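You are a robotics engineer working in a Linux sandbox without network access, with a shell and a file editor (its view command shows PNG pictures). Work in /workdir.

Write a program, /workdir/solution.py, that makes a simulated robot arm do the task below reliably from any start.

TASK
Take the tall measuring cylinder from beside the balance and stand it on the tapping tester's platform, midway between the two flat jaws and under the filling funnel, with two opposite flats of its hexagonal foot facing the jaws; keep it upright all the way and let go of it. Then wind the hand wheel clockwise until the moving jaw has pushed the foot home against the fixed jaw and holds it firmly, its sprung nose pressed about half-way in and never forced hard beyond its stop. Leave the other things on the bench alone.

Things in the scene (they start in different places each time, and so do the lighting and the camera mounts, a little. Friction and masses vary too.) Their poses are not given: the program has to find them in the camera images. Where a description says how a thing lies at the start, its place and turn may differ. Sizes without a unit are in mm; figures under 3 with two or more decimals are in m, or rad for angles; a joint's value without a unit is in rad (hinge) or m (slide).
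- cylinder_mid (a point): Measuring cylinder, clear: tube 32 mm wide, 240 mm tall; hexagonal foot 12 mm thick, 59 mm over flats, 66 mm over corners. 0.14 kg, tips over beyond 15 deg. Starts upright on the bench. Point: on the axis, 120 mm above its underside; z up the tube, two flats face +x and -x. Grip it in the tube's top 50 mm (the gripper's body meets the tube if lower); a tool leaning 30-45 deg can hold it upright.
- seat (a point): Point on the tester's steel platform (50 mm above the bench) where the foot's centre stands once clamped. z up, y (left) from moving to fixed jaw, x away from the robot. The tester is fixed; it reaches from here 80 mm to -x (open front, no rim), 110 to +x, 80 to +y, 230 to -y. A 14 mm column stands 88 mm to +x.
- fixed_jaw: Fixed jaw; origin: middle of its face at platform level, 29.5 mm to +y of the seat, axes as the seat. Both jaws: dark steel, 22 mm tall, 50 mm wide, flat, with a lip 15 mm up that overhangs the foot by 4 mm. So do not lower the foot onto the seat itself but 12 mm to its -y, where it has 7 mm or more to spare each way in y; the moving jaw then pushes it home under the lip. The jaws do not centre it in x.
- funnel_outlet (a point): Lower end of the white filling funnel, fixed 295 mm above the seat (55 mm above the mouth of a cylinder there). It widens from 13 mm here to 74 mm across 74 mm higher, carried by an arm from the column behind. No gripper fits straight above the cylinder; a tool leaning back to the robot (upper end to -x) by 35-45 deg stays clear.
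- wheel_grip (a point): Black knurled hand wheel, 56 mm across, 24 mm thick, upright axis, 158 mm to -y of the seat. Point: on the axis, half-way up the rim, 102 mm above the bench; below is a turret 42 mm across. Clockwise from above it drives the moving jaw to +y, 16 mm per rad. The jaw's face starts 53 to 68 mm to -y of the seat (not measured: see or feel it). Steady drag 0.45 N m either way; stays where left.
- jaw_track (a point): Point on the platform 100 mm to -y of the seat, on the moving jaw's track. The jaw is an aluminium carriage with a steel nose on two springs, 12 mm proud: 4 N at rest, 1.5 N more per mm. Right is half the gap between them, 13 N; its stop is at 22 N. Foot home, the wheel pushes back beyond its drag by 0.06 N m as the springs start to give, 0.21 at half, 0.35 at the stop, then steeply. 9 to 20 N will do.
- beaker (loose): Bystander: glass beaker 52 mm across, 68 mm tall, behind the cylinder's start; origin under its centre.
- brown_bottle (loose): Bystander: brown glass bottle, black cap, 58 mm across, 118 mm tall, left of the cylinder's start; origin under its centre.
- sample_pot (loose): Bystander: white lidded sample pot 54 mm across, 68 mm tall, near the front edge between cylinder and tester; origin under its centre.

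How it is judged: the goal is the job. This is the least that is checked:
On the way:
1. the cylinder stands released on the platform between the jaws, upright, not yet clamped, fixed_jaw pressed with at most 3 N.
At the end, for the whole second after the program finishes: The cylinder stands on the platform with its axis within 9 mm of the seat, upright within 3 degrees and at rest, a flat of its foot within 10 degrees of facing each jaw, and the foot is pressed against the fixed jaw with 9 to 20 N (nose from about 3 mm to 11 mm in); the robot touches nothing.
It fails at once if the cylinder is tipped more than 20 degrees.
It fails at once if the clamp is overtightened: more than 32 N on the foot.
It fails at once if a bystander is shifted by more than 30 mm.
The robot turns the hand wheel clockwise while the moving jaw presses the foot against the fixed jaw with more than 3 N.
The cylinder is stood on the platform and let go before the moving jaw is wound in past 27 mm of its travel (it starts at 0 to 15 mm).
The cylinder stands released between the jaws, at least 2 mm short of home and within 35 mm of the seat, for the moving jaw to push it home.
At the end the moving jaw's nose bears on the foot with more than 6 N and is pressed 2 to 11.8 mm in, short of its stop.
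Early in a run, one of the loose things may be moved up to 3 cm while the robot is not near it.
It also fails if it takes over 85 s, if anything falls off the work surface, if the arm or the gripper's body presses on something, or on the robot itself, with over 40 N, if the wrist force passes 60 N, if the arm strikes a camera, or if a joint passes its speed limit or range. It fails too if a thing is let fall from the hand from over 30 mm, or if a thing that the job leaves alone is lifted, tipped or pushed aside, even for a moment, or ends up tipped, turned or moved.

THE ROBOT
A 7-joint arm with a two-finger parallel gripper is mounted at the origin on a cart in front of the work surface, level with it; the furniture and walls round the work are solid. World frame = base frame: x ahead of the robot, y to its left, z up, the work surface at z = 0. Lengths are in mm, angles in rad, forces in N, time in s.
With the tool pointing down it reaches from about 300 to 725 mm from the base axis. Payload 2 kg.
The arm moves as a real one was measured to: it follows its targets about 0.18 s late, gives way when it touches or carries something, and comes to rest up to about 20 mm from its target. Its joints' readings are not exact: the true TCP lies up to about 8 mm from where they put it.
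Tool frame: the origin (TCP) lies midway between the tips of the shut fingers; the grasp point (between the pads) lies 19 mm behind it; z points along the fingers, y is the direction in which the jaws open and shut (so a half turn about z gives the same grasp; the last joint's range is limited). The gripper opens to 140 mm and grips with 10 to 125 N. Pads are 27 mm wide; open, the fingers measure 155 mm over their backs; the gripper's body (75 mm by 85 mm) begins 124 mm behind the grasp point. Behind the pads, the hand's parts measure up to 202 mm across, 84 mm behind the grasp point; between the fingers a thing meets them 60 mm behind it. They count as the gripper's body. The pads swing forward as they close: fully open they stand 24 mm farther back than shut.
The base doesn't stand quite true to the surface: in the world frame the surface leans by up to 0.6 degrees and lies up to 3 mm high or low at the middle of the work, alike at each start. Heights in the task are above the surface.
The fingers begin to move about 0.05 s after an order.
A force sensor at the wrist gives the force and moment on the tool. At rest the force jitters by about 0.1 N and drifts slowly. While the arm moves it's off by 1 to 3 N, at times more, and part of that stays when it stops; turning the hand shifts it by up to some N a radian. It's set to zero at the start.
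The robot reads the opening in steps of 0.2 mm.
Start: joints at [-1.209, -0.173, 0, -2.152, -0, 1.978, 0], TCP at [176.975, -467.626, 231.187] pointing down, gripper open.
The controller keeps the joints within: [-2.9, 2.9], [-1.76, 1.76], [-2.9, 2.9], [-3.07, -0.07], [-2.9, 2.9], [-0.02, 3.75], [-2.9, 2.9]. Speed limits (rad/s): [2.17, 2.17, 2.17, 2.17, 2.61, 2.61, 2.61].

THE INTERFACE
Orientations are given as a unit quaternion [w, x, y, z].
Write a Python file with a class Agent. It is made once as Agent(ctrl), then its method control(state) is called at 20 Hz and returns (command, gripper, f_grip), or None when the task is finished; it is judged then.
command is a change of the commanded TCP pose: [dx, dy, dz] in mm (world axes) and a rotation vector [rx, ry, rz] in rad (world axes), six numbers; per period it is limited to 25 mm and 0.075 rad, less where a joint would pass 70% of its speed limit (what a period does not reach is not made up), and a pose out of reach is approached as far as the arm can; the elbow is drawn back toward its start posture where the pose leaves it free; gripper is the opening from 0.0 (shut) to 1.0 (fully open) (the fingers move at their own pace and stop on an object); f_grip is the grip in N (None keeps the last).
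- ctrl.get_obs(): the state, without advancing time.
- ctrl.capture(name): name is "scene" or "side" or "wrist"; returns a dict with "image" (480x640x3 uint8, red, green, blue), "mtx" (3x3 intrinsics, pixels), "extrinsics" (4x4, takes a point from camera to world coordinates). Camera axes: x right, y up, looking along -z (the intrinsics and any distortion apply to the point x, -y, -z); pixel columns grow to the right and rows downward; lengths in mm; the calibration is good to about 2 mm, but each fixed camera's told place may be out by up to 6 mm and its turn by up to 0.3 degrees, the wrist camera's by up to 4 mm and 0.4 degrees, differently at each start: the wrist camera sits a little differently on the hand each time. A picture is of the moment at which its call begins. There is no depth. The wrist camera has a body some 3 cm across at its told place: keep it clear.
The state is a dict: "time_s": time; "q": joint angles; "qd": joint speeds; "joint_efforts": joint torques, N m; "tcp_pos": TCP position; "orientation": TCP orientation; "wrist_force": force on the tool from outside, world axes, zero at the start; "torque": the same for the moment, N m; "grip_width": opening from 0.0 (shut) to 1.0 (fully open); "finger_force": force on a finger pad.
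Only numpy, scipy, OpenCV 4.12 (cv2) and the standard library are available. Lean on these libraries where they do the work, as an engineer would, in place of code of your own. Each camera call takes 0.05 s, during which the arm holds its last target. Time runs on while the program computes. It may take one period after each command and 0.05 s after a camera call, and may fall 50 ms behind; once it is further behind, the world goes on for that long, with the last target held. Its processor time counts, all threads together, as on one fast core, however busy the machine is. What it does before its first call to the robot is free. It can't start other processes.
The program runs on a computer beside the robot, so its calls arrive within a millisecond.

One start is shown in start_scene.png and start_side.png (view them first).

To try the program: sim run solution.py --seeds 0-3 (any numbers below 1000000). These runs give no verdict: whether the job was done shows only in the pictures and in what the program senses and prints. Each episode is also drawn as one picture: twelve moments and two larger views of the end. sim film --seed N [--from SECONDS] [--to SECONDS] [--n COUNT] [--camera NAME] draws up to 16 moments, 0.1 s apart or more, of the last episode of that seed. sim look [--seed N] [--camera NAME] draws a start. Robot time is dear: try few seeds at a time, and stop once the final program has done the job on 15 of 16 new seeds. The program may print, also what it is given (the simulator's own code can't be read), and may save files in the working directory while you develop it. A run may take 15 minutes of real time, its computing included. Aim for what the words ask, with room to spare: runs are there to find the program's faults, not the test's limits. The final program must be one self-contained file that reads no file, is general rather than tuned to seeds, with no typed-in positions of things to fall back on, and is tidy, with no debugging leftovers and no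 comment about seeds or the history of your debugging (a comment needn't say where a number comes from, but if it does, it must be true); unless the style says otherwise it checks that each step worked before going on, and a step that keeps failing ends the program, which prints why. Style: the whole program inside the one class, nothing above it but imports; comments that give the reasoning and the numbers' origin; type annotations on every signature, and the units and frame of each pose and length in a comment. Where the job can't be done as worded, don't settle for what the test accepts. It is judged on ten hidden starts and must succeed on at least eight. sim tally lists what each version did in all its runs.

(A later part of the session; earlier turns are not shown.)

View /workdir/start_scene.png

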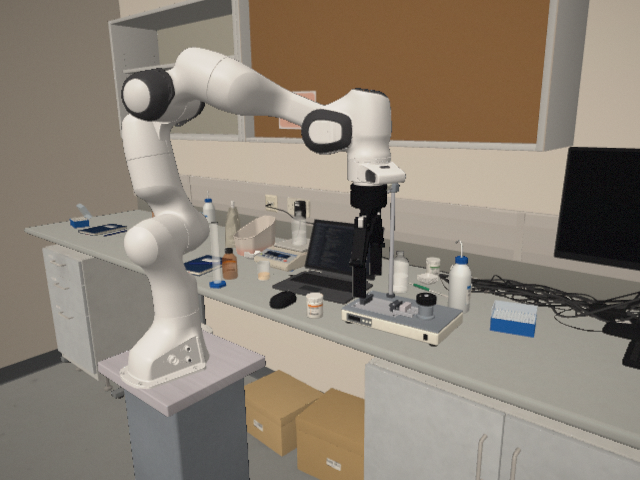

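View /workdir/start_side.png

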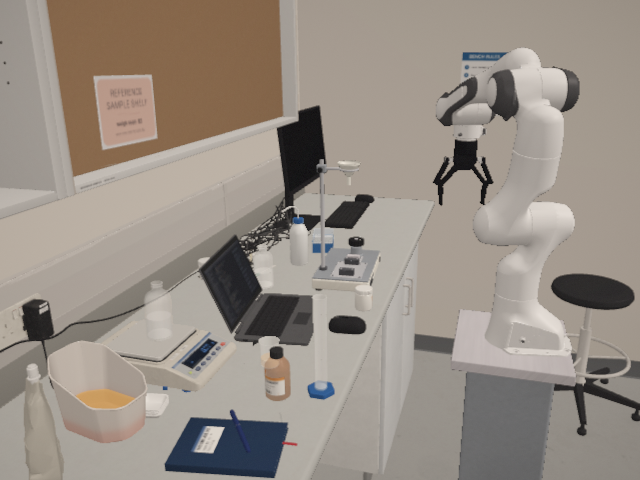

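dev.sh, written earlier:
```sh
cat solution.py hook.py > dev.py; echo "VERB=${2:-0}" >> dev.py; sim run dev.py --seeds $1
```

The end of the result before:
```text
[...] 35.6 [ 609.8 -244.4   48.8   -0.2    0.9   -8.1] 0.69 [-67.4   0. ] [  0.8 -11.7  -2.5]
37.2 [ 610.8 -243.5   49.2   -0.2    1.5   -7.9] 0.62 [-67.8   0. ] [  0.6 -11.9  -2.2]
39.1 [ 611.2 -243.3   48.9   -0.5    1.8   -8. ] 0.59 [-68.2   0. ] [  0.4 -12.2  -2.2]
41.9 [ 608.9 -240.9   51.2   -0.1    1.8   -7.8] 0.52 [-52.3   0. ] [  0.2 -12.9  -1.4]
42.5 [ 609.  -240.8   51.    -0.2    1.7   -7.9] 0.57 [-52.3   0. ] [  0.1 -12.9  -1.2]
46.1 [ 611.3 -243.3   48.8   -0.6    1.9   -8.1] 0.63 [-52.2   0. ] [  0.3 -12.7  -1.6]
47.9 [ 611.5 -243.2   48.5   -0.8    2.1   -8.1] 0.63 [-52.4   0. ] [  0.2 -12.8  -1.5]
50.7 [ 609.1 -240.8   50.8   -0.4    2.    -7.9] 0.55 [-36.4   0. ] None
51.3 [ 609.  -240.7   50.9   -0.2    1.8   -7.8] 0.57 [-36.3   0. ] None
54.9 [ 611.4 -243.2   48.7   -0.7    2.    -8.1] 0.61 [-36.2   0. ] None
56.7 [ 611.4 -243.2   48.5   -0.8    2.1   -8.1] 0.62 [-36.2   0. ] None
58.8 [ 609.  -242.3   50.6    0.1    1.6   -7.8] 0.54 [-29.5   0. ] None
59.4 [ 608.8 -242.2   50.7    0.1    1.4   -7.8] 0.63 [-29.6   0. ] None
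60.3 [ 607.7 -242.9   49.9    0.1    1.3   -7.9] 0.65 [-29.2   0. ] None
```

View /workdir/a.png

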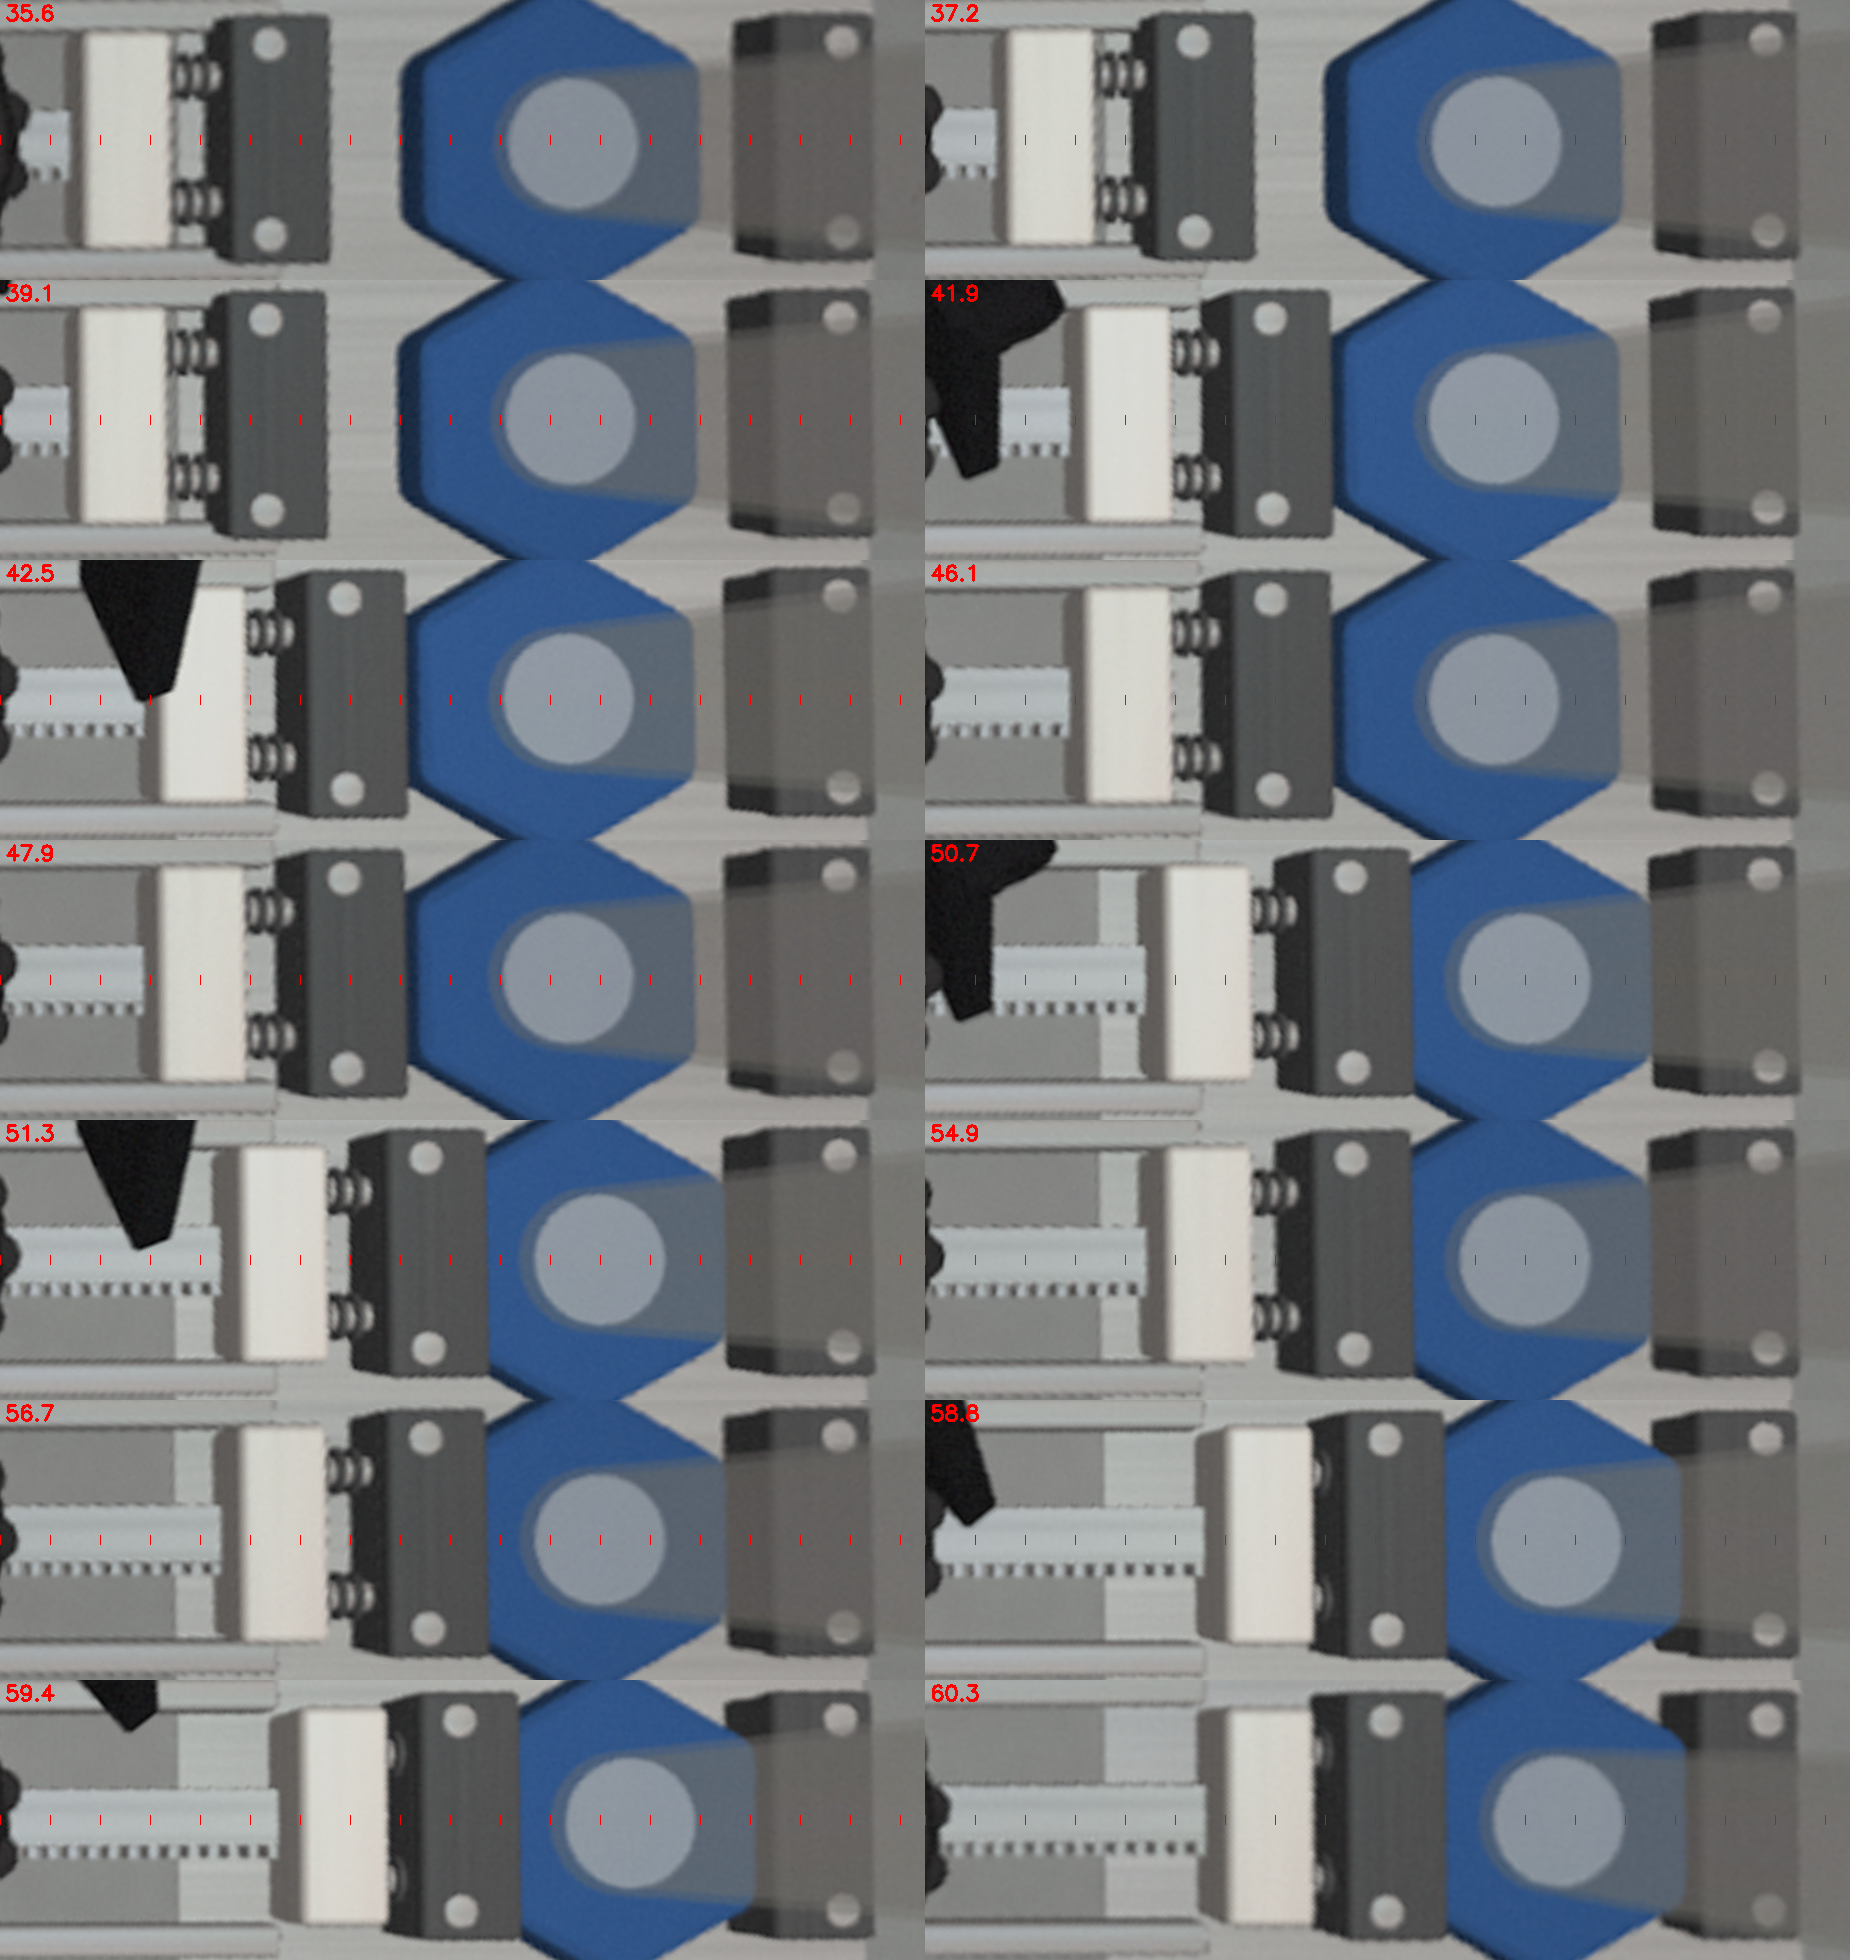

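```bash
cd /workdir; python3 - <<'E'
from ed import *
between("        stood = self.held_foot()","    def first_heading",'''        yield from self.move(self.to_world(np.r_[self.aim, self.seat[3:]], [-85, 0, 20]), self.aim_rot, speed=200)
        yield from self.settle(5.0)
        shot = self.ctrl.capture("wrist")
        self.find_tester(shot)
        if self.find_foot(shot, self.to_world(self.seat, self.SET_DOWN), 15.0) is None:
            raise RuntimeError("the cylinder did not stay where it was stood")

    def clamp(self) -> Steps:
        """Winds the wheel, stroke by stroke, until the nose is seen to be half-way in."""
        # Along the tester's front first, so that the hand turns over clear of tube and funnel.
        yield from self.move(self.to_world(self.seat, self.WHEEL + [-50, -25, 115]),
                             self.tool(self.seat[5] - np.radians(35), np.radians(5)))
        first = self.first_heading()
        rot = self.tool(self.seat[5] + first, self.WIND_LEAN)
        yield from self.move(self.to_world(self.seat, self.WHEEL) - rot.apply(55 * self.UP), rot)
        yield from self.settle(4.0)
        self.find_tester(self.ctrl.capture("wrist"))
        wheel = self.to_world(self.seat, self.WHEEL)
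        for _ in range(7):
            yield from self.move(wheel, rot, speed=140)
            yield from self.settle(3.0)
            rest = self.force.copy()
            if (yield from self.grip_wheel(rest)):
                wheel = self.pos.copy()  # closing has centred the hand better than sight can
                done = yield from self.stroke(first - self.STROKE_TO, rest)
            else:
                done = False
            yield from self.fingers(self.OPEN, 120)
            self.rebase()
            if done:
                break
        else:
            raise RuntimeError("the wheel does not bring the jaw home")
        yield from self.move(self.aim - self.aim_rot.apply(60 * self.UP), self.aim_rot, speed=200)
        yield from self.settle(5.0)
        face, pressed = self.read_jaw()
        if abs(face + self.APOTHEM) > 1.5 or not 3.5 < pressed < 10:
            raise RuntimeError(f"the clamp is not as it should be (face at {face:.1f} mm, nose {pressed:.1f} mm in)")
        print(f"Clamped: the nose is {pressed:.1f} mm in, about {4 + 1.5 * pressed:.0f} N.")

    def grip_wheel(self, rest: np.ndarray) -> Steps:
        """Closes on the rim, yielding to any force beyond `rest` (world); returns whether it holds."""
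        self.grip = 30.0
        yield from self.fingers(self.WHEEL_WIDTH + 14, 150)
        yield from self.fingers(self.WHEEL_WIDTH - 10, 50, rest)
        # The wheel takes under 1 N m, or 18 N of friction at each pad: 70 N leaves room to spare.
        self.opening, self.grip = 0.0, 70.0
        yield from self.hold(0.2)
        return abs(self.width - self.WHEEL_WIDTH) < 8

    def stroke(self, room: float, rest: np.ndarray) -> Steps:
        """Winds by up to `room` with the present grip; returns whether the clamp is now right."""
        expected = None  # where the last turn should have left the carriage
        for _ in range(4):
            face, pressed = self.read_jaw()
            if expected is not None and face + pressed > expected + 4:
                raise RuntimeError("the jaw is seen farther on than the wheel can have taken it")
            # Once the springs give, their gap alone tells the force; before that the way home is added.
            to_go = self.SPRING_GAP / 2 - pressed + (-self.APOTHEM - face if pressed < 2 else 0.0)
            if abs(to_go) < 1.0:
                return True
            turn = min(to_go / self.LEAD, room)
            if room < 0.02 and to_go > 0:
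                break
            yield from self.wind(turn, rest)
            room -= turn
            expected = face + pressed + turn * self.LEAD
        return False

''')
rep("self.fingers(90.0, 150)","self.fingers(self.OPEN, 150)")
rep("    CARRY_LEAN =","    OPEN = 90.0  # opening that frees tube or wheel with room to move\n    CARRY_LEAN =")
rep("""            yield self.track(self.aim, Rotation.from_rotvec(-share * angle * self.UP) * start, rest)
""","""            # Drag and the springs at their stop make 0.8 N m, and this speed adds about 0.4.
            if self.state["torque"][2] > 1.3:
                yield from self.fingers(self.OPEN, 150)
                raise RuntimeError("the wheel is far too stiff; let go rather than force it")
            yield self.track(self.aim, Rotation.from_rotvec(-share * angle * self.UP) * start, rest)
""")
between("    def read_jaw","    # -----",'''    def read_jaw(self) -> tuple[float, float]:
        """The moving jaw's face (seat frame y) and how far its nose is pressed in, from above."""
        for _ in range(3):
            shot = self.ctrl.capture("wrist")
            self.find_tester(shot)
            red = self.brightness(shot, 0.7)
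            ys = np.arange(-105, -25, 0.1)

            def strip(xs: Any, ahead: float = 0.0) -> np.ndarray:
                """Mean brightness over `xs` at the height of the jaw's top, for each y + `ahead`."""
                grid = np.stack(np.broadcast_arrays(xs, ys[:, None] + ahead, self.JAW_TOP), axis=-1)
                return self.sample(red, self.project(shot, self.to_world(self.seat, grid))).mean(axis=1)

            # The nose shows as two bright screws with dark steel before, behind and between them.
            screws = [-self.SCREW_X, self.SCREW_X]
            steel = np.max([strip(screws, -5.5), strip(screws, 5.5), strip(np.arange(-12, 13, 4))], axis=0)
            dots = np.nan_to_num(np.mean([strip(screws, ahead) for ahead in range(-2, 3)], axis=0) - steel)
            face = ys[dots.argmax()] + self.SCREW_BACK
            # The pale carriage is 17 mm long, so it covers this y however far the nose is in. Its
            # front edge is the first drop from there on, along the two dark springs.
            springs = strip([-15, -13, -11, 11, 13, 15])
            inside = np.searchsorted(ys, face - self.CARRIAGE_BACK - 2.5)
            drop = np.flatnonzero(springs[inside:] < 0.75 * springs[inside])
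            if dots.max() > 12 and drop.size:
                pressed = ys[inside + drop[0]] - (face - self.CARRIAGE_BACK)
                if -1.5 < pressed < self.SPRING_GAP + 1:
                    return face, pressed
        raise RuntimeError("the moving jaw cannot be made out")

''')
rep("    NOSE_THICK = 16.0\n","    CARRIAGE_BACK = 28.6  # the carriage's front edge behind the nose's face, springs at rest\n")
rep("""        guess = self.search(shot, self.tester_outline, self.seat, np.zeros(3), np.arange(-10, 11, 2), np.zeros(1))
""","""        level = self.seat * [1, 1, 1, 0, 0, 1]
        guess = self.search(shot, self.tester_outline, level, np.zeros(3), np.arange(-14, 15, 2), np.zeros(1))
""")
rep("(5, 5, 4, 0.01, 0.01, 0.02), (4, 2))","(5, 5, 4, 0.008, 0.008, 0.02))")
between("    def triangulate","    def tester_outline",'''    def locate(self, shots: list[Shot], masks: Callable[[Shot], list[np.ndarray]], height: float,
               width: float) -> np.ndarray | None:
        """The place (world) at which two cameras best agree on a blob of this height and width.

        If they agree on none, one view may be blocked: then the single blob truest to size is taken.
        """
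        views = [self.blobs(shot, masks(shot), height, width) for shot in shots]
        best, best_cost = None, 6.0
        for pair in product(*views):
            spots, rays, sizes = (np.array(column) for column in zip(*pair))
            across = np.eye(3) - rays[:, :, None] * rays[:, None, :]
            point = np.linalg.solve(across.sum(axis=0), np.einsum("nij,nj->i", across, spots))
            # The cameras' stated errors come to about 10 mm at the bench.
            errors = np.r_[across[0] @ (point - spots[0]) / 8, (point[2] - height) / 12, (sizes / width - 1) / 0.25]
            if errors @ errors < best_cost:
                best, best_cost = np.r_[point[:2], height], errors @ errors
        singles = views[0] + views[1]
        if best is None and singles:
            return singles[np.argmin([abs(size - width) for _, _, size in singles])][0]
        return best

''')
rep("foot = self.triangulate","foot = self.locate");rep("wheel = self.triangulate","wheel = self.locate")
rep("np.r_[rough[:2], 0], 70.0)","np.r_[rough[:2], 0], 90.0)")
between("        spots = [spot for spot, _, _ in self.blobs(shot, self.blue","        guess = self.search(shot, self.foot","""        blobs = self.blobs(shot, self.blue_masks(shot), near[2] + self.FOOT_THICK / 2, self.FOOT_WIDTH)
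        distances = [np.hypot(*(spot - near)[:2]) for spot, _, _ in blobs]
        if not blobs or min(distances) > radius:
            return None
        spot = blobs[np.argmin(distances)][0]
""")
rep("self.FOOT_THICK / 2, 64.0)","self.FOOT_THICK / 2, self.FOOT_WIDTH)")
rep("    FOOT_THICK = 12.0\n","    FOOT_THICK = 12.0\n    FOOT_WIDTH = 63.0  # between its sizes over flats and over corners\n")
rep("self.steer(28.0, 3.0)","self.steer(28.0, 3.5)")
rep("        for _ in range(4):\n            rot = Rot","        for _ in range(6):\n            rot = Rot")
save()
E
cat > rj2.py <<'E'
import pickle,numpy as np,cv2,sys,glob
from solution import Agent
np.set_printoptions(precision=1,suppress=True,linewidth=150)
class C:
    def capture(s,n):return s.c
k=C();A=Agent(k);P,L=pickle.load(open(f'd2/{sys.argv[1]}.pkl','rb'));first=True
for n,c,st,seat,ph in P:
    if n!='wrist' or st['time_s']<float(sys.argv[2]):continue
    if first:A.seat=seat;first=False
    k.c=c
    try:r=np.array(A.read_jaw())
    except RuntimeError as e:r=e
    o=[]
    for e in A.TESTER_EDGES:
        p,nn=A.stations(c,A.seat,e[None]);u=A.project(c,A.to_world(A.seat,p));ed,f=A.trace(A.brightness(c,.6),u,nn,4);o.append(np.median(((ed-u)*nn).sum(1)[f]) if f.any() else np.nan)
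    print('%.1f'%st['time_s'],A.seat*[1,1,1,57,57,57],r,np.array(o))
for f in sorted(glob.glob('d1/*')):
    P,L=pickle.load(open(f,'rb'))
    for m,h,w in[(A.blue_masks,6,63),(A.dark_masks,102,56)]:
        print(A.locate([P[0][1],P[1][1]],m,h,w),[[(round(a[0]),round(a[1]),round(s)) for a,_,s in A.blobs(c,m(c),h,w)] for c in(P[0][1],P[1][1])])
E
python3 rj2.py 40a0c0ef 29
```

```text
29.7 [ 615.7 -237.1   55.4   -0.2   -0.1   -7.9] [-67.9   1. ] [ 0.  -0.1 -0.1  0.1  0.   0.  -0.1  0.2  0.2  0.1]
35.6 [ 609.7 -244.4   48.8   -0.2    0.7   -8.2] [-67.4  -0.2] [ 0.6  0.1 -0.4  0.   1.3  0.7 -0.4 -0.1  2.   0.2]
37.2 [ 610.6 -243.5   49.2   -0.2    1.1   -8. ] [-67.8   0. ] [ 0.8 -0.  -0.3 -0.1  1.5  1.2 -0.4 -0.2  2.2  0.2]
39.1 [ 610.8 -243.5   49.1   -0.3    1.    -8. ] [-67.9   0. ] [ 0.8  0.  -0.3 -0.   1.3  1.  -0.4 -0.4  2.8  0.3]
41.9 [ 608.7 -240.6   50.8    0.1    0.1   -8.1] [-52.2   0. ] [ 1.9  0.2 -0.7  0.1  0.7  1.3 -0.  -1.3  2.9  0. ]
42.5 [ 608.6 -240.9   51.3    0.1    0.5   -7.9] [-52.1   0.1] [ 2.4  0.3 -0.6  0.2  1.1  1.4 -0.2  nan  2.5  0.1]
46.1 [ 611.  -243.5   48.9   -0.3    1.1   -8.1] [-51.7   0. ] [ 0.8 -0.  -0.3 -0.   1.3  1.3 -0.3 -0.5  2.2  0.2]
47.9 [ 611.  -243.5   48.8   -0.4    1.2   -8.1] [-51.8   0. ] [ 0.6  0.  -0.2 -0.1  1.2  1.2 -0.3 -0.6  2.4  0.2]
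50.7 [ 608.7 -240.7   50.8    0.2    0.1   -8.1] [-36.    0.2] [ 1.6  0.1 -0.6  0.1  0.7  1.2  0.  -1.1  2.7  0.1]
51.3 [ 608.7 -240.8   51.     0.1    0.4   -8. ] [-36.1   0.3] [ 2.7  0.3 -0.6  0.4  0.9  1.7 -0.   nan  2.5  0.1]
54.9 [ 610.9 -243.5   48.9   -0.3    1.1   -8.1] [-35.7   0.3] [ 0.8 -0.  -0.3 -0.1  1.2  1.2 -0.3 -0.5  2.5  0.2]
56.7 [ 610.9 -243.5   48.8   -0.3    1.1   -8.1] [-35.6   0.2] [ 0.6 -0.  -0.2 -0.1  1.2  1.3 -0.3 -0.5  2.2  0.2]
58.8 [ 608.7 -242.4   50.5    0.3    0.7   -7.8] [-29.4   5.6] [ 1.8  0.1 -0.3  0.1  1.4  1.2 -0.3 -0.1  2.   0.3]
59.4 [ 608.4 -242.2   50.7    0.2    0.7   -7.8] [-29.6   5.6] [ 0.7  0.1 -0.2 -0.1  1.8  1.2 -0.8 -0.3  2.5  0.1]
60.3 [ 607.3 -242.8   49.9    0.2    0.6   -7.9] [-29.3   5.5] [ 0.3  0.1 -0.2  0.   1.5  0.6 -0.6 -1.6  0.9 -0. ]
[515.7 299.3   6. ] [[(521, 289, 59), (521, 289, 59), (521, 291, 56)], [(518, 305, 60), (518, 305, 56), (518, 305, 56)]]
[ 489.8 -403.5  102. ] [[(491, -404, 50), (492, -409, 50), (-93, 364, 37), (495, -415, 50), (494, -418, 50), (467, -229, 40), (466, -124, 44), (-194, 265, 46), (494, -419, 51), (468, -232, 46), (465, -126, 47), (548, 342, 56), (494, -421, 54), (474, -329, 38), (468, -234, 46), (466, -127, 47), (547, 341, 56)], [(469, -416, 51), (272, -130, 70), (472, -413, 54), (284, -116, 71), (481, -408, 55), (284, -115, 73), (481, -408, 55), (617, 279, 42), (403, -98, 66), (482, -408, 55), (-37, -356, 47), (616, 282, 57), (483, -407, 57), (396, -377, 34), (408, -449, 41), (-38, -356, 51)]]
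[575.1 282.    6. ] [[(564, 296, 59), (774, 288, 40), (564, 297, 54), (562, 298, 54)], [(597, 297, 62), (596, 298, 58), (602, 303, 55)]]
[ 593.1 -391.9  102. ] [[(574, -333, 49), (578, -340, 49), (578, -344, 49), (578, -343, 49), (-187, 303, 43), (577, -345, 53), (560, -166, 45), (573, -65, 43), (518, 241, 44), (491, 368, 61), (-187, 302, 47), (577, -346, 57), (560, -169, 45), (574, -68, 43), (518, 241, 51)], [(578, -403, 52), (586, -399, 55), (282, -110, 68), (-368, 47, 69), (635, 283, 39), (587, -398, 56), (290, -103, 74), (412, -99, 67), (518, -266, 51)]]
[508.6 345.3   6. ] [[(507, 341, 64), (508, 343, 62), (507, 344, 62)], [(524, 361, 65), (524, 360, 65), (524, 361, 65)]]
[ 556.2 -368.9  102. ] [[(550, -344, 49), (552, -351, 50), (554, -357, 50), (554, -358, 50), (-184, 271, 44), (554, -361, 50), (627, 361, 37), (-184, 270, 44), (-89, 367, 34), (554, -361, 53), (517, -168, 45), (506, -74, 46), (629, 361, 39), (540, 349, 36), (-261, 242, 47)], [(542, -375, 51), (555, -370, 54), (555, -371, 54), (289, -111, 62), (291, -110, 62), (555, -370, 57), (631, 291, 50), (297, -103, 73), (411, -95, 66), (557, -369, 57), (632, 292, 57), (305, -94, 77), (558, -368, 57), (-34, -355, 46)]]
[443.2 395.1   6. ] [[(444, 390, 64), (786, 286, 43), (444, 391, 64), (443, 392, 61)], [(453, 404, 65), (452, 403, 65), (450, 404, 61)]]
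[ 603.9 -384.1  102. ] [[(595, -349, 50), (596, -352, 50), (-168, 293, 37), (596, -354, 50), (-167, 293, 43), (595, -355, 53), (534, 235, 41), (-167, 293, 43), (595, -355, 53), (575, -171, 46), (585, -74, 43), (534, 236, 47), (-167, 292, 47)], [(575, -402, 50), (584, -397, 53), (584, -396, 56), (515, -265, 36), (586, -395, 56), (632, 302, 51), (410, -82, 65), (515, -263, 42), (588, -394, 56), (-41, -356, 45), (630, 298, 51), (587, -394, 59), (-43, -356, 51)]]
[541.4 348.4   6. ] [[(543, 346, 60), (543, 346, 60)], [(543, 351, 65), (543, 350, 65), (544, 352, 61)]]
[ 602.7 -382.6  102. ] [[(-86, 372, 35), (596, -360, 50), (694, 464, 40), (-186, 274, 44), (597, -363, 50), (577, -174, 43), (589, -83, 44), (531, 226, 37), (498, 352, 53)], [(571, -401, 52), (582, -395, 52), (614, 281, 46), (512, -262, 39), (583, -394, 55), (615, 283, 53), (403, -95, 69), (512, -262, 41), (584, -392, 55), (-28, -344, 39)]]
[548.9 334.3   6. ] [[(551, 331, 60), (550, 332, 60), (550, 333, 57)], [(547, 334, 65), (547, 334, 65), (548, 335, 57)]]
[ 539.9 -431.9  102. ] [[(532, -396, 50), (533, -400, 50), (534, -403, 50), (696, 465, 39), (536, -407, 50), (514, -218, 43), (520, -124, 44), (-170, 288, 41), (536, -410, 50), (515, -222, 46), (521, -127, 44), (499, 353, 52), (535, -413, 54), (514, -321, 34), (515, -222, 46), (521, -128, 44), (529, 224, 44), (498, 352, 55)], [(510, -446, 54), (512, -445, 54), (523, -441, 55), (442, -306, 36), (525, -440, 55), (610, 280, 49), (397, -97, 57), (443, -305, 39), (525, -440, 55), (-48, -354, 44), (610, 279, 61), (443, -306, 39), (525, -439, 55), (-49, -354, 46)]]
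```

```bash
cd /workdir; python3 - <<'E'
s=open('cal3.py').read()
s=s.replace("(17<st['time_s']<20 or 33<st['time_s']<34)","(17<st['time_s']<20 or 26<st['time_s']<42 or st['time_s']>58)")
s=s.replace("dz,fz,px0,px1,py0,py1,jb,jf,jx0,jx1,jz,hy,hz=m;dx0,dx1,dy0,dy1=-79,109,-229,79;pz=0","dz,fz,px0,px1,py0,py1,jb,dx0,jx0,pfz,jz,hy,hz=m;dx1,dy0,dy1=109,-229.5,78.5;pz=0")
s=s.replace("[(px0,py1,pz),(px0,py0,pz)]","[(px0,py1,pfz),(px0,py0,pfz)]")
s=s.replace(",[(jx1,38,jz),(jx1,27,jz)],[(25,jf,15),(-25,jf,15)]]","]").replace("reshape(-1,12,14)","reshape(-1,10,14)")
s=s.replace("[-2,-4,-53,51,-88.5,61,46,26.5,-25,25,22,-158,64.]","[-1,-3,-52,51,-88.5,61,46,-79,-24,-1,22,-158.5,65.]")
s=s.replace("[(jx0,30,0),(jx0,jb,0)]","[(jx0,30,0),(jx0,jb,0)]").replace("(m-m0)/3]","(m-m0)/3]")
s=s.replace("('ps3',[45,53,0],-1)","('ps3',[45,-80,0],-1)")
open('cal4.py','w').write(s)
E
python3 cal4.py
```

```text
[  -1.54   -4.18  -51.52   52.01  -88.75   60.91   46.19  -79.14  -24.15   -0.99   20.79 -158.57   64.17]
[  -1.08   -5.06  -51.62   52.15  -88.86   61.09   46.28  -79.28  -24.68   -1.65   20.95 -159.2    63.8 ]
[  -1.07   -5.05  -51.63   52.15  -88.85   61.09   46.28  -79.3   -24.7    -1.67   20.97 -159.2    63.8 ]
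[[-0.01  0.    0.02  0.   -0.13  0.   -0.22 -0.06 -0.    0.12]
 [-0.06 -0.07  0.01  0.01 -0.14 -0.1  -0.29  0.03  0.08 -0.02]
 [-0.05 -0.05 -0.04  0.   -0.04 -0.   -0.18 -0.05  0.08  0.1 ]
 [-0.11 -0.04  0.02  0.01 -0.08 -0.02 -0.03 -0.    0.08  0.01]
 [ 0.06  0.   -0.09  0.    0.03 -0.07 -0.25  0.07  0.01 -0.13]
 [ 0.04 -0.37 -0.03  0.   -0.1  -0.56 -0.23  0.03 -0.01 -0.07]
 [ 0.01  0.05  0.    0.    0.06  0.17 -0.12  0.01  0.15  0.05]
 [-0.02  0.01  0.   -0.02 -0.01  0.08 -0.14 -0.02  0.14  0.1 ]
 [-0.02  0.12  0.    0.    0.03  0.18 -0.07  0.15  0.06 -0.01]
 [-0.09  0.2   0.    0.05 -0.05  0.12 -0.03  0.1   0.05 -0.06]
 [ 0.05  0.13  0.01  0.    0.09  0.19 -0.13  0.11  0.07 -0.02]
 [-0.01  0.06 -0.02  0.02 -0.01  0.2  -0.06  0.09  0.09 -0.01]
 [ 0.07 -0.1   0.   -0.03  0.05 -0.03 -0.23 -0.04  0.11  0.03]
 [ 0.   -0.1  -0.   -0.    0.02 -0.05 -0.16 -0.01  0.09  0.03]
 [ 0.11 -0.01  0.   -0.06  0.1  -0.01 -0.01 -0.04 -0.02  0.03]
 [ 0.   -0.02  0.03 -0.07 -0.08  0.    0.01 -0.12 -0.91  0.03]
 [ 0.    0.    0.    0.    0.03  0.    0.1  -0.04 -1.01  0.01]
 [-0.05  0.01  0.    0.   -0.    0.    0.11 -0.02 -1.4  -0.01]
 [-0.02  0.03 -0.02  0.   -0.01  0.    0.1   0.   -0.43 -0.06]
 [ 0.    0.01  0.    0.    0.02 -0.05  0.11 -0.03 -1.1   0.01]
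 [-0.14  0.03 -0.03  0.05  0.01 -0.04  0.12 -0.   -0.57 -0.05]
 [-0.04 -0.02  0.   -0.02 -0.11  0.    0.01  0.   -0.19  0.04]]
[[ 489.43 -250.28   50.38   -0.1     0.58    1.15]
 [ 488.05 -250.26   49.71    0.08    0.65    0.97]
 [ 616.28 -237.82   52.17   -0.31    0.25   -7.82]
 [ 615.33 -238.19   53.48   -0.14    0.41   -8.05]
 [ 542.88 -215.37   51.4     0.04    0.49    7.26]
 [ 541.4  -215.01   53.01    0.19    0.56    7.21]
 [ 619.01 -241.6    50.64    0.21    0.4    -6.71]
 [ 618.83 -240.33   51.86    0.27    0.36   -6.8 ]
 [ 620.76 -234.95   47.42    0.05    0.27   -6.5 ]
 [ 621.96 -234.85   48.76    0.22    0.31   -6.54]
 [ 547.04 -281.7    46.8     0.31    0.55   -3.5 ]
 [ 547.17 -280.82   45.72    0.47    0.67   -3.55]
 [ 616.6  -238.15   53.85   -0.19    0.27   -7.96]
 [ 615.87 -236.66   53.95   -0.18    0.11   -7.91]
 [ 616.54 -237.29   53.88   -0.13    0.23   -7.87]
 [ 608.91 -243.98   47.43   -0.53    0.74   -7.91]
 [ 609.69 -243.1    47.72   -0.42    0.59   -7.79]
 [ 609.78 -243.14   47.75   -0.43    0.59   -7.8 ]
 [ 607.26 -240.85   50.12   -0.01    0.45   -7.6 ]
 [ 607.71 -241.92   49.2    -0.1     0.51   -7.66]
 [ 607.66 -241.84   49.18   -0.09    0.54   -7.62]
 [ 606.74 -242.65   48.44    0.05    0.53   -7.69]]
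fs1 [-19.03  38.77  21.5 ] 0.16873284688612955
fs2 [19.67 38.53 22.66] 0.3219080910723733
ps1 [-44.94 -80.17  -0.69] 0.121182765841084
ps2 [-44.94  52.78  -0.37] 0.19218284737333136
ps3 [ 46.28 -79.24  -3.66] 1.6458748422041367
```

```bash
cd /workdir; python3 - <<'E'
from ed import *
between("        [(-79.0, 78.5, -5.1)","    FOOT_SEEN",'''        [(-79.3, 78.5, -5.0), (-79.3, -229.5, -5.0)],  # dark deck on the paler case and bench
        [(109.0, 78.5, -1.1), (-79.3, 78.5, -1.1)],
        [(109.0, -229.5, -1.1), (109.0, 78.5, -1.1)],
        [(-79.3, -229.5, -1.1), (109.0, -229.5, -1.1)],
        [(-51.6, -88.9, -1.7), (-51.6, 61.1, -1.7)],  # bright platform on the deck
        [(-51.6, 61.1, 0.0), (52.1, 61.1, 0.0)],
        [(52.1, 61.1, 0.0), (52.1, -88.9, 0.0)],
        [(-34.0, -88.9, 0.0), (-51.6, -88.9, 0.0)],
        [(-24.7, 46.3, 0.0), (-24.7, 29.5, 0.0)],  # dark fixed jaw on the platform
        [(25.0, 46.3, 21.0), (-25.0, 46.3, 21.0)],
    ])
''')
rep("= 19.6, 8.5","= 19.3, 8.5")
rep("""               width: float) -> np.ndarray | None:
        \"\"\"The place (world) at which two""","""               width: float, unique: bool) -> np.ndarray | None:
        \"\"\"The place (world) at which two""")
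rep("If they agree on none, one view may be blocked: then the single blob truest to size is taken.","If they agree on none, one view may be blocked. For a thing of `unique` colour and size,\n        the single blob truest to size will then do.")
rep("if best is None and singles:","if best is None and unique and singles:")
rep("self.FOOT_THICK / 2, self.FOOT_WIDTH)\n            wheel = self.locate(shots, self.dark_masks, self.PLATFORM + self.WHEEL[2], self.WHEEL_WIDTH)","self.FOOT_THICK / 2, self.FOOT_WIDTH, unique=True)\n            wheel = self.locate(shots, self.dark_masks, self.PLATFORM + self.WHEEL[2], self.WHEEL_WIDTH, unique=False)")
save()
E
sed -i 's/,h,w),\[/,h,w,True),[/' rj2.py; python3 rj2.py 40a0c0ef 29 | head -15; sh dev.sh 1-4
```

```text
29.7 [ 616.5 -237.3   54.    -0.1    0.2   -7.9] [-68.    0.8] [-0.1  0.1 -0.1  0.  -0.1  0.  -0.   0.1  0.  -0. ]
35.6 [ 608.9 -244.1   47.4   -0.3    0.7   -7.9] [-67.4  -0.2] [ 0.1 -0.  -0.1  0.1  0.1  0.1 -0.1  0.5  0.8  0. ]
37.2 [ 609.7 -243.2   47.8   -0.4    0.6   -7.8] [-67.7  -0.2] [ 0.1 -0.  -0.  -0.  -0.1  0.2 -0.1  0.2  1.3 -0. ]
39.1 [ 609.8 -243.2   47.8   -0.4    0.6   -7.8] [-67.7  -0.2] [ 0.2 -0.  -0.  -0.  -0.1  0.2 -0.2  0.2  1.3 -0. ]
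41.9 [ 607.3 -240.9   50.1    0.1    0.4   -7.6] [-51.5  -0.1] [ 0.6 -0.1 -0.  -0.1 -0.1  0.3 -0.1  0.2  1.7  0.1]
42.5 [ 607.3 -240.9   50.1    0.1    0.3   -7.6] [-51.6   0.1] [ 0.3 -0.1  0.  -0.1 -0.1  0.2 -0.2  nan  1.7 -0. ]
46.1 [ 609.8 -243.2   47.7   -0.4    0.5   -7.8] [-51.5   0. ] [ 0.2 -0.1  0.  -0.  -0.1  0.2 -0.2  0.2  1.3 -0. ]
47.9 [ 609.8 -243.3   47.5   -0.4    0.6   -7.8] [-51.4  -0.1] [ 0.  -0.  -0.  -0.  -0.1  0.3 -0.2  0.2  1.2 -0. ]
50.7 [ 607.3 -240.9   50.     0.1    0.4   -7.6] [-35.4   0.2] [ 0.8 -0.   0.  -0.1 -0.1  0.1 -0.2  0.2  1.5 -0.1]
51.3 [ 607.3 -240.9   50.     0.1    0.4   -7.6] [-35.3   0.2] [ 0.3 -0.1 -0.  -0.1 -0.1  0.2 -0.1  nan  1.5 -0. ]
54.9 [ 609.8 -243.2   47.7   -0.4    0.5   -7.8] [-35.3   0.1] [ 0.1 -0.  -0.  -0.1 -0.1  0.3 -0.2  0.2  1.3 -0. ]
56.7 [ 609.8 -243.3   47.5   -0.4    0.6   -7.8] [-35.2   0.1] [ 0.1 -0.  -0.  -0.  -0.1  0.4 -0.2  0.2  1.1  0. ]
58.8 [ 607.7 -242.    49.2   -0.1    0.5   -7.7] [-29.2   5.4] [ 0.2 -0.   0.  -0.  -0.   0.2 -0.1  0.1  1.4 -0.1]
59.4 [ 607.7 -241.9   49.2   -0.1    0.5   -7.6] [-29.2   5.4] [ 0.1 -0.   0.  -0.  -0.1  0.2 -0.2  0.2  1.3 -0.1]
60.3 [ 606.8 -242.7   48.5    0.1    0.6   -7.7] [-28.7   5.3] [ 0.1  0.  -0.1  0.   0.1  0.  -0.1 -0.9  0.3 -0.1]
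seed 1: ran (54.05 s, 0.05 s of it while the program computed)
  peaks (forces smoothed over 0.04 s; joint_speed as a share of its limit): {'wrist_N': 7.47, 'joint_speed': 0.47}
  printed:
    id fd99122e
    4.5 survey err [-0.8  2.4 -1. ] F [-0.1  1.1  0.2] w 139.9 [-0.5 -0.6 -0.2 -2.7  0.5  2.6 -1.1] Tz 0.02 [508.5 345.2   6. ]
    17.1 pick err [-0.8  0.9  0.7] F [-0.5  1.2 -0.8] w 30.4 [ 0.2 -0.4  0.4 -2.4 -0.1  2.7  0.4] Tz 0.04 
       22.7 foot_on_tester [-97.7  -9.6  44.1] 0.2 hang [-144.4    0.7  156.5]
       25.6 foot_on_tester [  2.9 -16.5  28.5] -0.2 hang [-144.5    0.7  157.1]
       26.2 foot_on_tester [  0.5 -12.7  27.3] 0.1 hang [-144.5    0.7  157.4]
    26.2 carry err [ 0.6 -0.5 -0.4] F [-0.1  1.4 -1.1] w 30.4 [-0.  -0.4 -0.5 -2.5  0.6  2.7 -1.1] Tz 0.05 
       27.9 foot_on_tester [ -0.1 -12.9   7.4] -0.2 hang [-144.5    0.7  157.4]
    29.6 touch_down err [0. 0. 0.] F [-0.9  1.8  2.9] w 30.4 [-0.1 -0.3 -0.4 -2.5  0.8  2.7 -1.3] Tz 0.09 True
       29.6 foot_on_tester [  1.1 -12.1   0.3] -0.1 hang [-145.7    0.6  156.2]
    32.1 stand err [-1.   0.7  0.7] F [-0.3  1.   0.2] w 90.0 [-0.4 -0.6 -0.3 -2.7  0.7  2.6 -1.3] Tz 0.02 
       40.8 read_jaw [-56.9   0.2]
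    43.8 wind err [-0.2  2.   0.4] F [1.4 1.5 0.2] w 53.0 [-0.8  0.4  0.1 -1.9  0.5  2.4  1.6] Tz 0.45 
       43.8 read_jaw [-39.3   0.3]
       48.1 read_jaw [-39.    0.3]
    50.9 wind err [-2.5  2.6  0.3] F [0.1 1.4 1.2] w 53.0 [-0.8  0.4  0.1 -1.8  0.4  2.3  1.5] Tz 0.72 
       50.9 read_jaw [-28.5   5. ]
       52.7 read_jaw [-28.5   5. ]
    Clamped: the nose is 5.0 mm in, about 12 N.
    52.7 clamp err [-1.8  1.7  2.3] F [-1.3  0.2  0. ] w 90.0 [-0.9  0.3  0.1 -1.8  0.4  2.1  1.5] Tz 0.00 
seed 2: ran (62.45 s)
  peaks (forces smoothed over 0.04 s; joint_speed as a share of its limit): {'wrist_N': 7.58, 'joint_speed': 0.45}
  printed:
    id aeaeecf9
    4.8 survey err [0.3 0.6 0. ] F [0.4 0.5 0.1] w 139.9 [-0.5 -0.4 -0.1 -2.6  0.6  2.6 -1.1] Tz 0.01 [443.1 395.    6. ]
    17.8 pick err [1.1 1.  0.4] F [-0.5  0.1 -2. ] w 30.6 [ 0.7 -0.4 -0.1 -2.4  0.6  2.6 -1. ] Tz 0.01 
       21.6 foot_on_tester [-100.2  -12.9   49.4] 5.4 hang [-140.6   -3.6  151.6]
       23.6 foot_on_tester [  4.  -11.9  23.7] -5.0 hang [-140.9   -3.2  155.7]
       25.2 foot_on_tester [  4.  -11.6  28.8] -0.1 hang [-141.    -3.2  156.2]
       26.1 foot_on_tester [  0.8 -11.7  27.9] 0.2 hang [-141.1   -3.2  156.5]
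    26.1 carry err [0.4 0.  0.4] F [ 0.1 -0.1 -1. ] w 30.6 [-0.1 -0.2 -0.3 -2.3  0.6  2.9 -0.8] Tz 0.02 
       28.0 foot_on_tester [ -2.5 -11.3   7.8] -0.1 hang [-141.1   -3.3  156.6]
       28.6 foot_on_tester [  0.  -13.1   8.5] -0.1 hang [-141.1   -3.3  156.4]
    30.3 touch_down err [0. 0. 0.] F [-1.2  0.6  2.1] w 30.6 [-0.2 -0.1 -0.2 -2.4  0.8  2.9 -1. ] Tz 0.07 True
       30.3 foot_on_tester [  1.  -11.3   0.1] -0.1 hang [-142.5   -3.3  155.6]
    33.0 stand err [ 0.7 -0.3 -0.1] F [-0.3  0.1  0.3] w 90.0 [-0.3 -0.4 -0.1 -2.6  0.7  2.9 -0.9] Tz -0.00 
       42.0 read_jaw [-63.    0.1]
    44.5 wind err [-0.6  3.3  1. ] F [0.6 1.2 0.2] w 53.2 [-0.8  0.4  0.1 -1.8  0.4  2.5  1.9] Tz 0.62 
       44.5 read_jaw [-48.3   0.3]
       49.6 read_jaw [-48.1   0.3]
    52.2 wind err [-1.9  4.8  1. ] F [1.  1.  0.6] w 53.0 [-0.8  0.4  0.1 -1.8  0.4  2.4  1.9] Tz 0.53 
       52.2 read_jaw [-33.4   0.4]
       57.4 read_jaw [-33.3   0.5]
    59.2 wind err [-2.9  3.5  0.5] F [0.8 0.2 0.1] w 53.0 [-0.8  0.5  0.1 -1.6  0.4  2.2  1.6] Tz 0.59 
       59.2 read_jaw [-29.    5.5]
       61.1 read_jaw [-28.9   5.5]
    Clamped: the nose is 5.5 mm in, about 12 N.
    61.1 clamp err [-2.6  2.   2.7] F [-0.7 -0.6 -0.4] w 90.0 [-0.9  0.5  0.1 -1.6  0.4  2.1  1.6] Tz 0.03 
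seed 3: ran (58.4 s, 0.15 s of it while the program computed)
  peaks (forces smoothed over 0.04 s; joint_speed as a share of its limit): {'wrist_N': 7.24, 'joint_speed': 0.44}
  printed:
    id e19bee33
    4.3 survey err [ 0.2  0.8 -0.4] F [-0.8 -0.3 -0.5] w 139.9 [-0.7 -0.7 -0.3 -2.7  0.5  2.4 -1.2] Tz 0.01 [515.6 299.5   6. ]
    17.2 pick err [1.2 0.7 0.2] F [ 0.   0.2 -2.5] w 30.4 [ 0.5 -0.4 -0.1 -2.4  0.5  2.6 -0.8] Tz -0.00 
       21.4 foot_on_tester [-96.2 -11.7  46.1] 0.0 hang [-141.4   -2.2  157. ]
       23.3 foot_on_tester [  0.1 -14.1  25.9] 0.2 hang [-141.5   -2.3  157.2]
    23.3 carry err [ 0.5 -0.9 -0.6] F [ 0.1 -0.  -2.3] w 30.4 [-0.2 -0.5 -0.4 -2.6  0.6  2.7 -1.1] Tz 0.01 
       25.2 foot_on_tester [  1.4 -12.6   8. ] -0.1 hang [-141.5   -2.3  157. ]
    27.0 touch_down err [0. 0. 0.] F [-0.9  0.2  1.5] w 30.4 [-0.2 -0.5 -0.4 -2.6  0.7  2.8 -1.2] Tz 0.10 True
       27.0 foot_on_tester [ -0.7 -11.8   0.5] -0.5 hang [-142.8   -2.4  155.6]
    29.6 stand err [-0.6 -1.3  0.9] F [ 0.1 -0.1 -0.7] w 90.0 [-0.5 -0.7 -0.3 -2.8  0.6  2.6 -1.2] Tz 0.01 
       37.8 read_jaw [-68.2  -0.1]
    41.1 wind err [1.1 1.4 0.3] F [1.2 0.8 0.5] w 52.9 [-0.9  0.3  0.  -2.   0.5  2.4  1.6] Tz 0.48 
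       41.1 read_jaw [-47.7   0.1]
       45.8 read_jaw [-47.6   0.2]
    49.1 wind err [-0.6  2.5  0.3] F [0.7 1.4 0.7] w 52.9 [-0.9  0.3  0.1 -2.   0.5  2.4  1.6] Tz 0.72 
       49.1 read_jaw [-29.5   2.5]
       53.8 read_jaw [-29.3   2.6]
    54.9 wind err [-0.7  0.2 -0.1] F [0.2 0.8 0.4] w 52.9 [-0.9  0.7  0.1 -1.4  0.2  1.8  0.8] Tz 0.59 
       54.9 read_jaw [-29.2   5.6]
       57.0 read_jaw [-28.7   5.3]
    Clamped: the nose is 5.3 mm in, about 12 N.
    57.0 clamp err [ 1.3 -1.5  0.3] F [ 0.2 -0.5 -0. ] w 90.0 [-0.9  0.7  0.1 -1.2  0.2  1.6  0.8] Tz 0.00 
seed 4: ran (61.0 s)
  peaks (forces smoothed over 0.04 s; joint_speed as a share of its limit): {'wrist_N': 6.98, 'joint_speed': 0.59}
  printed:
    id 9fb6ca13
    4.5 survey err [-1.2  2.3 -1.3] F [ 0.8 -0.3 -0.2] w 139.9 [-0.5 -0.4 -0.1 -2.6  0.6  2.6 -1.1] Tz 0.02 [541.6 348.7   6. ]
    17.4 pick err [-1.7 -0.5  3.5] F [ 0.9  0.  -1.8] w 30.6 [-0.1 -0.3  0.7 -2.3 -0.2  2.7  0.6] Tz 0.03 
       21.8 foot_on_tester [-99.7 -10.5  43.2] 0.6 hang [-144.8    0.1  156.3]
       23.8 foot_on_tester [  3.6 -13.2  28.2] -0.1 hang [-144.9    0.   156.5]
       24.5 foot_on_tester [  1.2 -13.3  28.6] -0.0 hang [-144.9    0.   156.8]
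    24.5 carry err [ 0.7 -1.1  0.9] F [ 0.6  0.1 -2. ] w 30.6 [ 0.1 -0.2 -0.5 -2.4  0.5  2.9 -0.7] Tz 0.02 
       26.4 foot_on_tester [  1.2 -13.9   6.7] -0.1 hang [-144.9    0.   156.9]
       27.4 foot_on_tester [  1.2 -13.8   8.6] -0.0 hang [-144.9    0.   156.6]
       27.9 foot_on_tester [  0.  -11.9   7.8] 0.1 hang [-144.9    0.   156.8]
    29.6 touch_down err [0. 0. 0.] F [-0.7  0.5  1.9] w 30.6 [-0.1 -0.1 -0.2 -2.4  0.8  2.9 -0.9] Tz 0.08 True
       29.6 foot_on_tester [-1.  -8.4 -0.1] 0.1 hang [-146.3   -0.1  155.7]
    32.4 stand err [-0.5  0.1 -0.4] F [ 0.5  0.1 -0.6] w 90.0 [-0.3 -0.4 -0.2 -2.6  0.6  2.9 -0.9] Tz 0.01 
       41.5 read_jaw [-57.3   0. ]
    44.1 wind err [1.7 0.6 0.9] F [2.4 2.  0.1] w 53.4 [-0.8  0.4  0.1 -1.8  0.4  2.5  1.9] Tz 0.50 
       44.1 read_jaw [-42.7   0.2]
       48.7 read_jaw [-42.5   0.1]
    51.3 wind err [1.  1.7 1. ] F [2.  1.6 0.2] w 53.4 [-0.8  0.5  0.1 -1.8  0.4  2.4  1.9] Tz 0.57 
       51.3 read_jaw [-28.8   1.2]
       55.8 read_jaw [-28.5   1.1]
    57.0 wind err [-0.2  0.4  0.2] F [0.9 0.9 0.1] w 53.4 [-0.9  0.7  0.2 -1.4  0.3  2.   1.3] Tz 0.58 
       57.0 read_jaw [-28.6   4.9]
    57.8 wind err [-0.1  0.2  0. ] F [1.4 1.3 0.6] w 53.4 [-0.9  0.6  0.2 -1.5  0.3  2.1  1.4] Tz 0.57 
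       57.8 read_jaw [-28.5   5.9]
       59.6 read_jaw [-28.5   6. ]
    Clamped: the nose is 6.0 mm in, about 13 N.
    59.6 clamp err [-1.   1.4  2.3] F [ 0.6  1.  -0.2] w 90.0 [-0.9  0.6  0.1 -1.4  0.3  2.   1.4] Tz 0.00 
seed 1 drawn, picture: /workdir/pics/film_21_1.png
seed 2 drawn, picture: /workdir/pics/film_21_2.png
seed 3 drawn, picture: /workdir/pics/film_21_3.png
seed 4 drawn, picture: /workdir/pics/film_21_4.png
4 run
```

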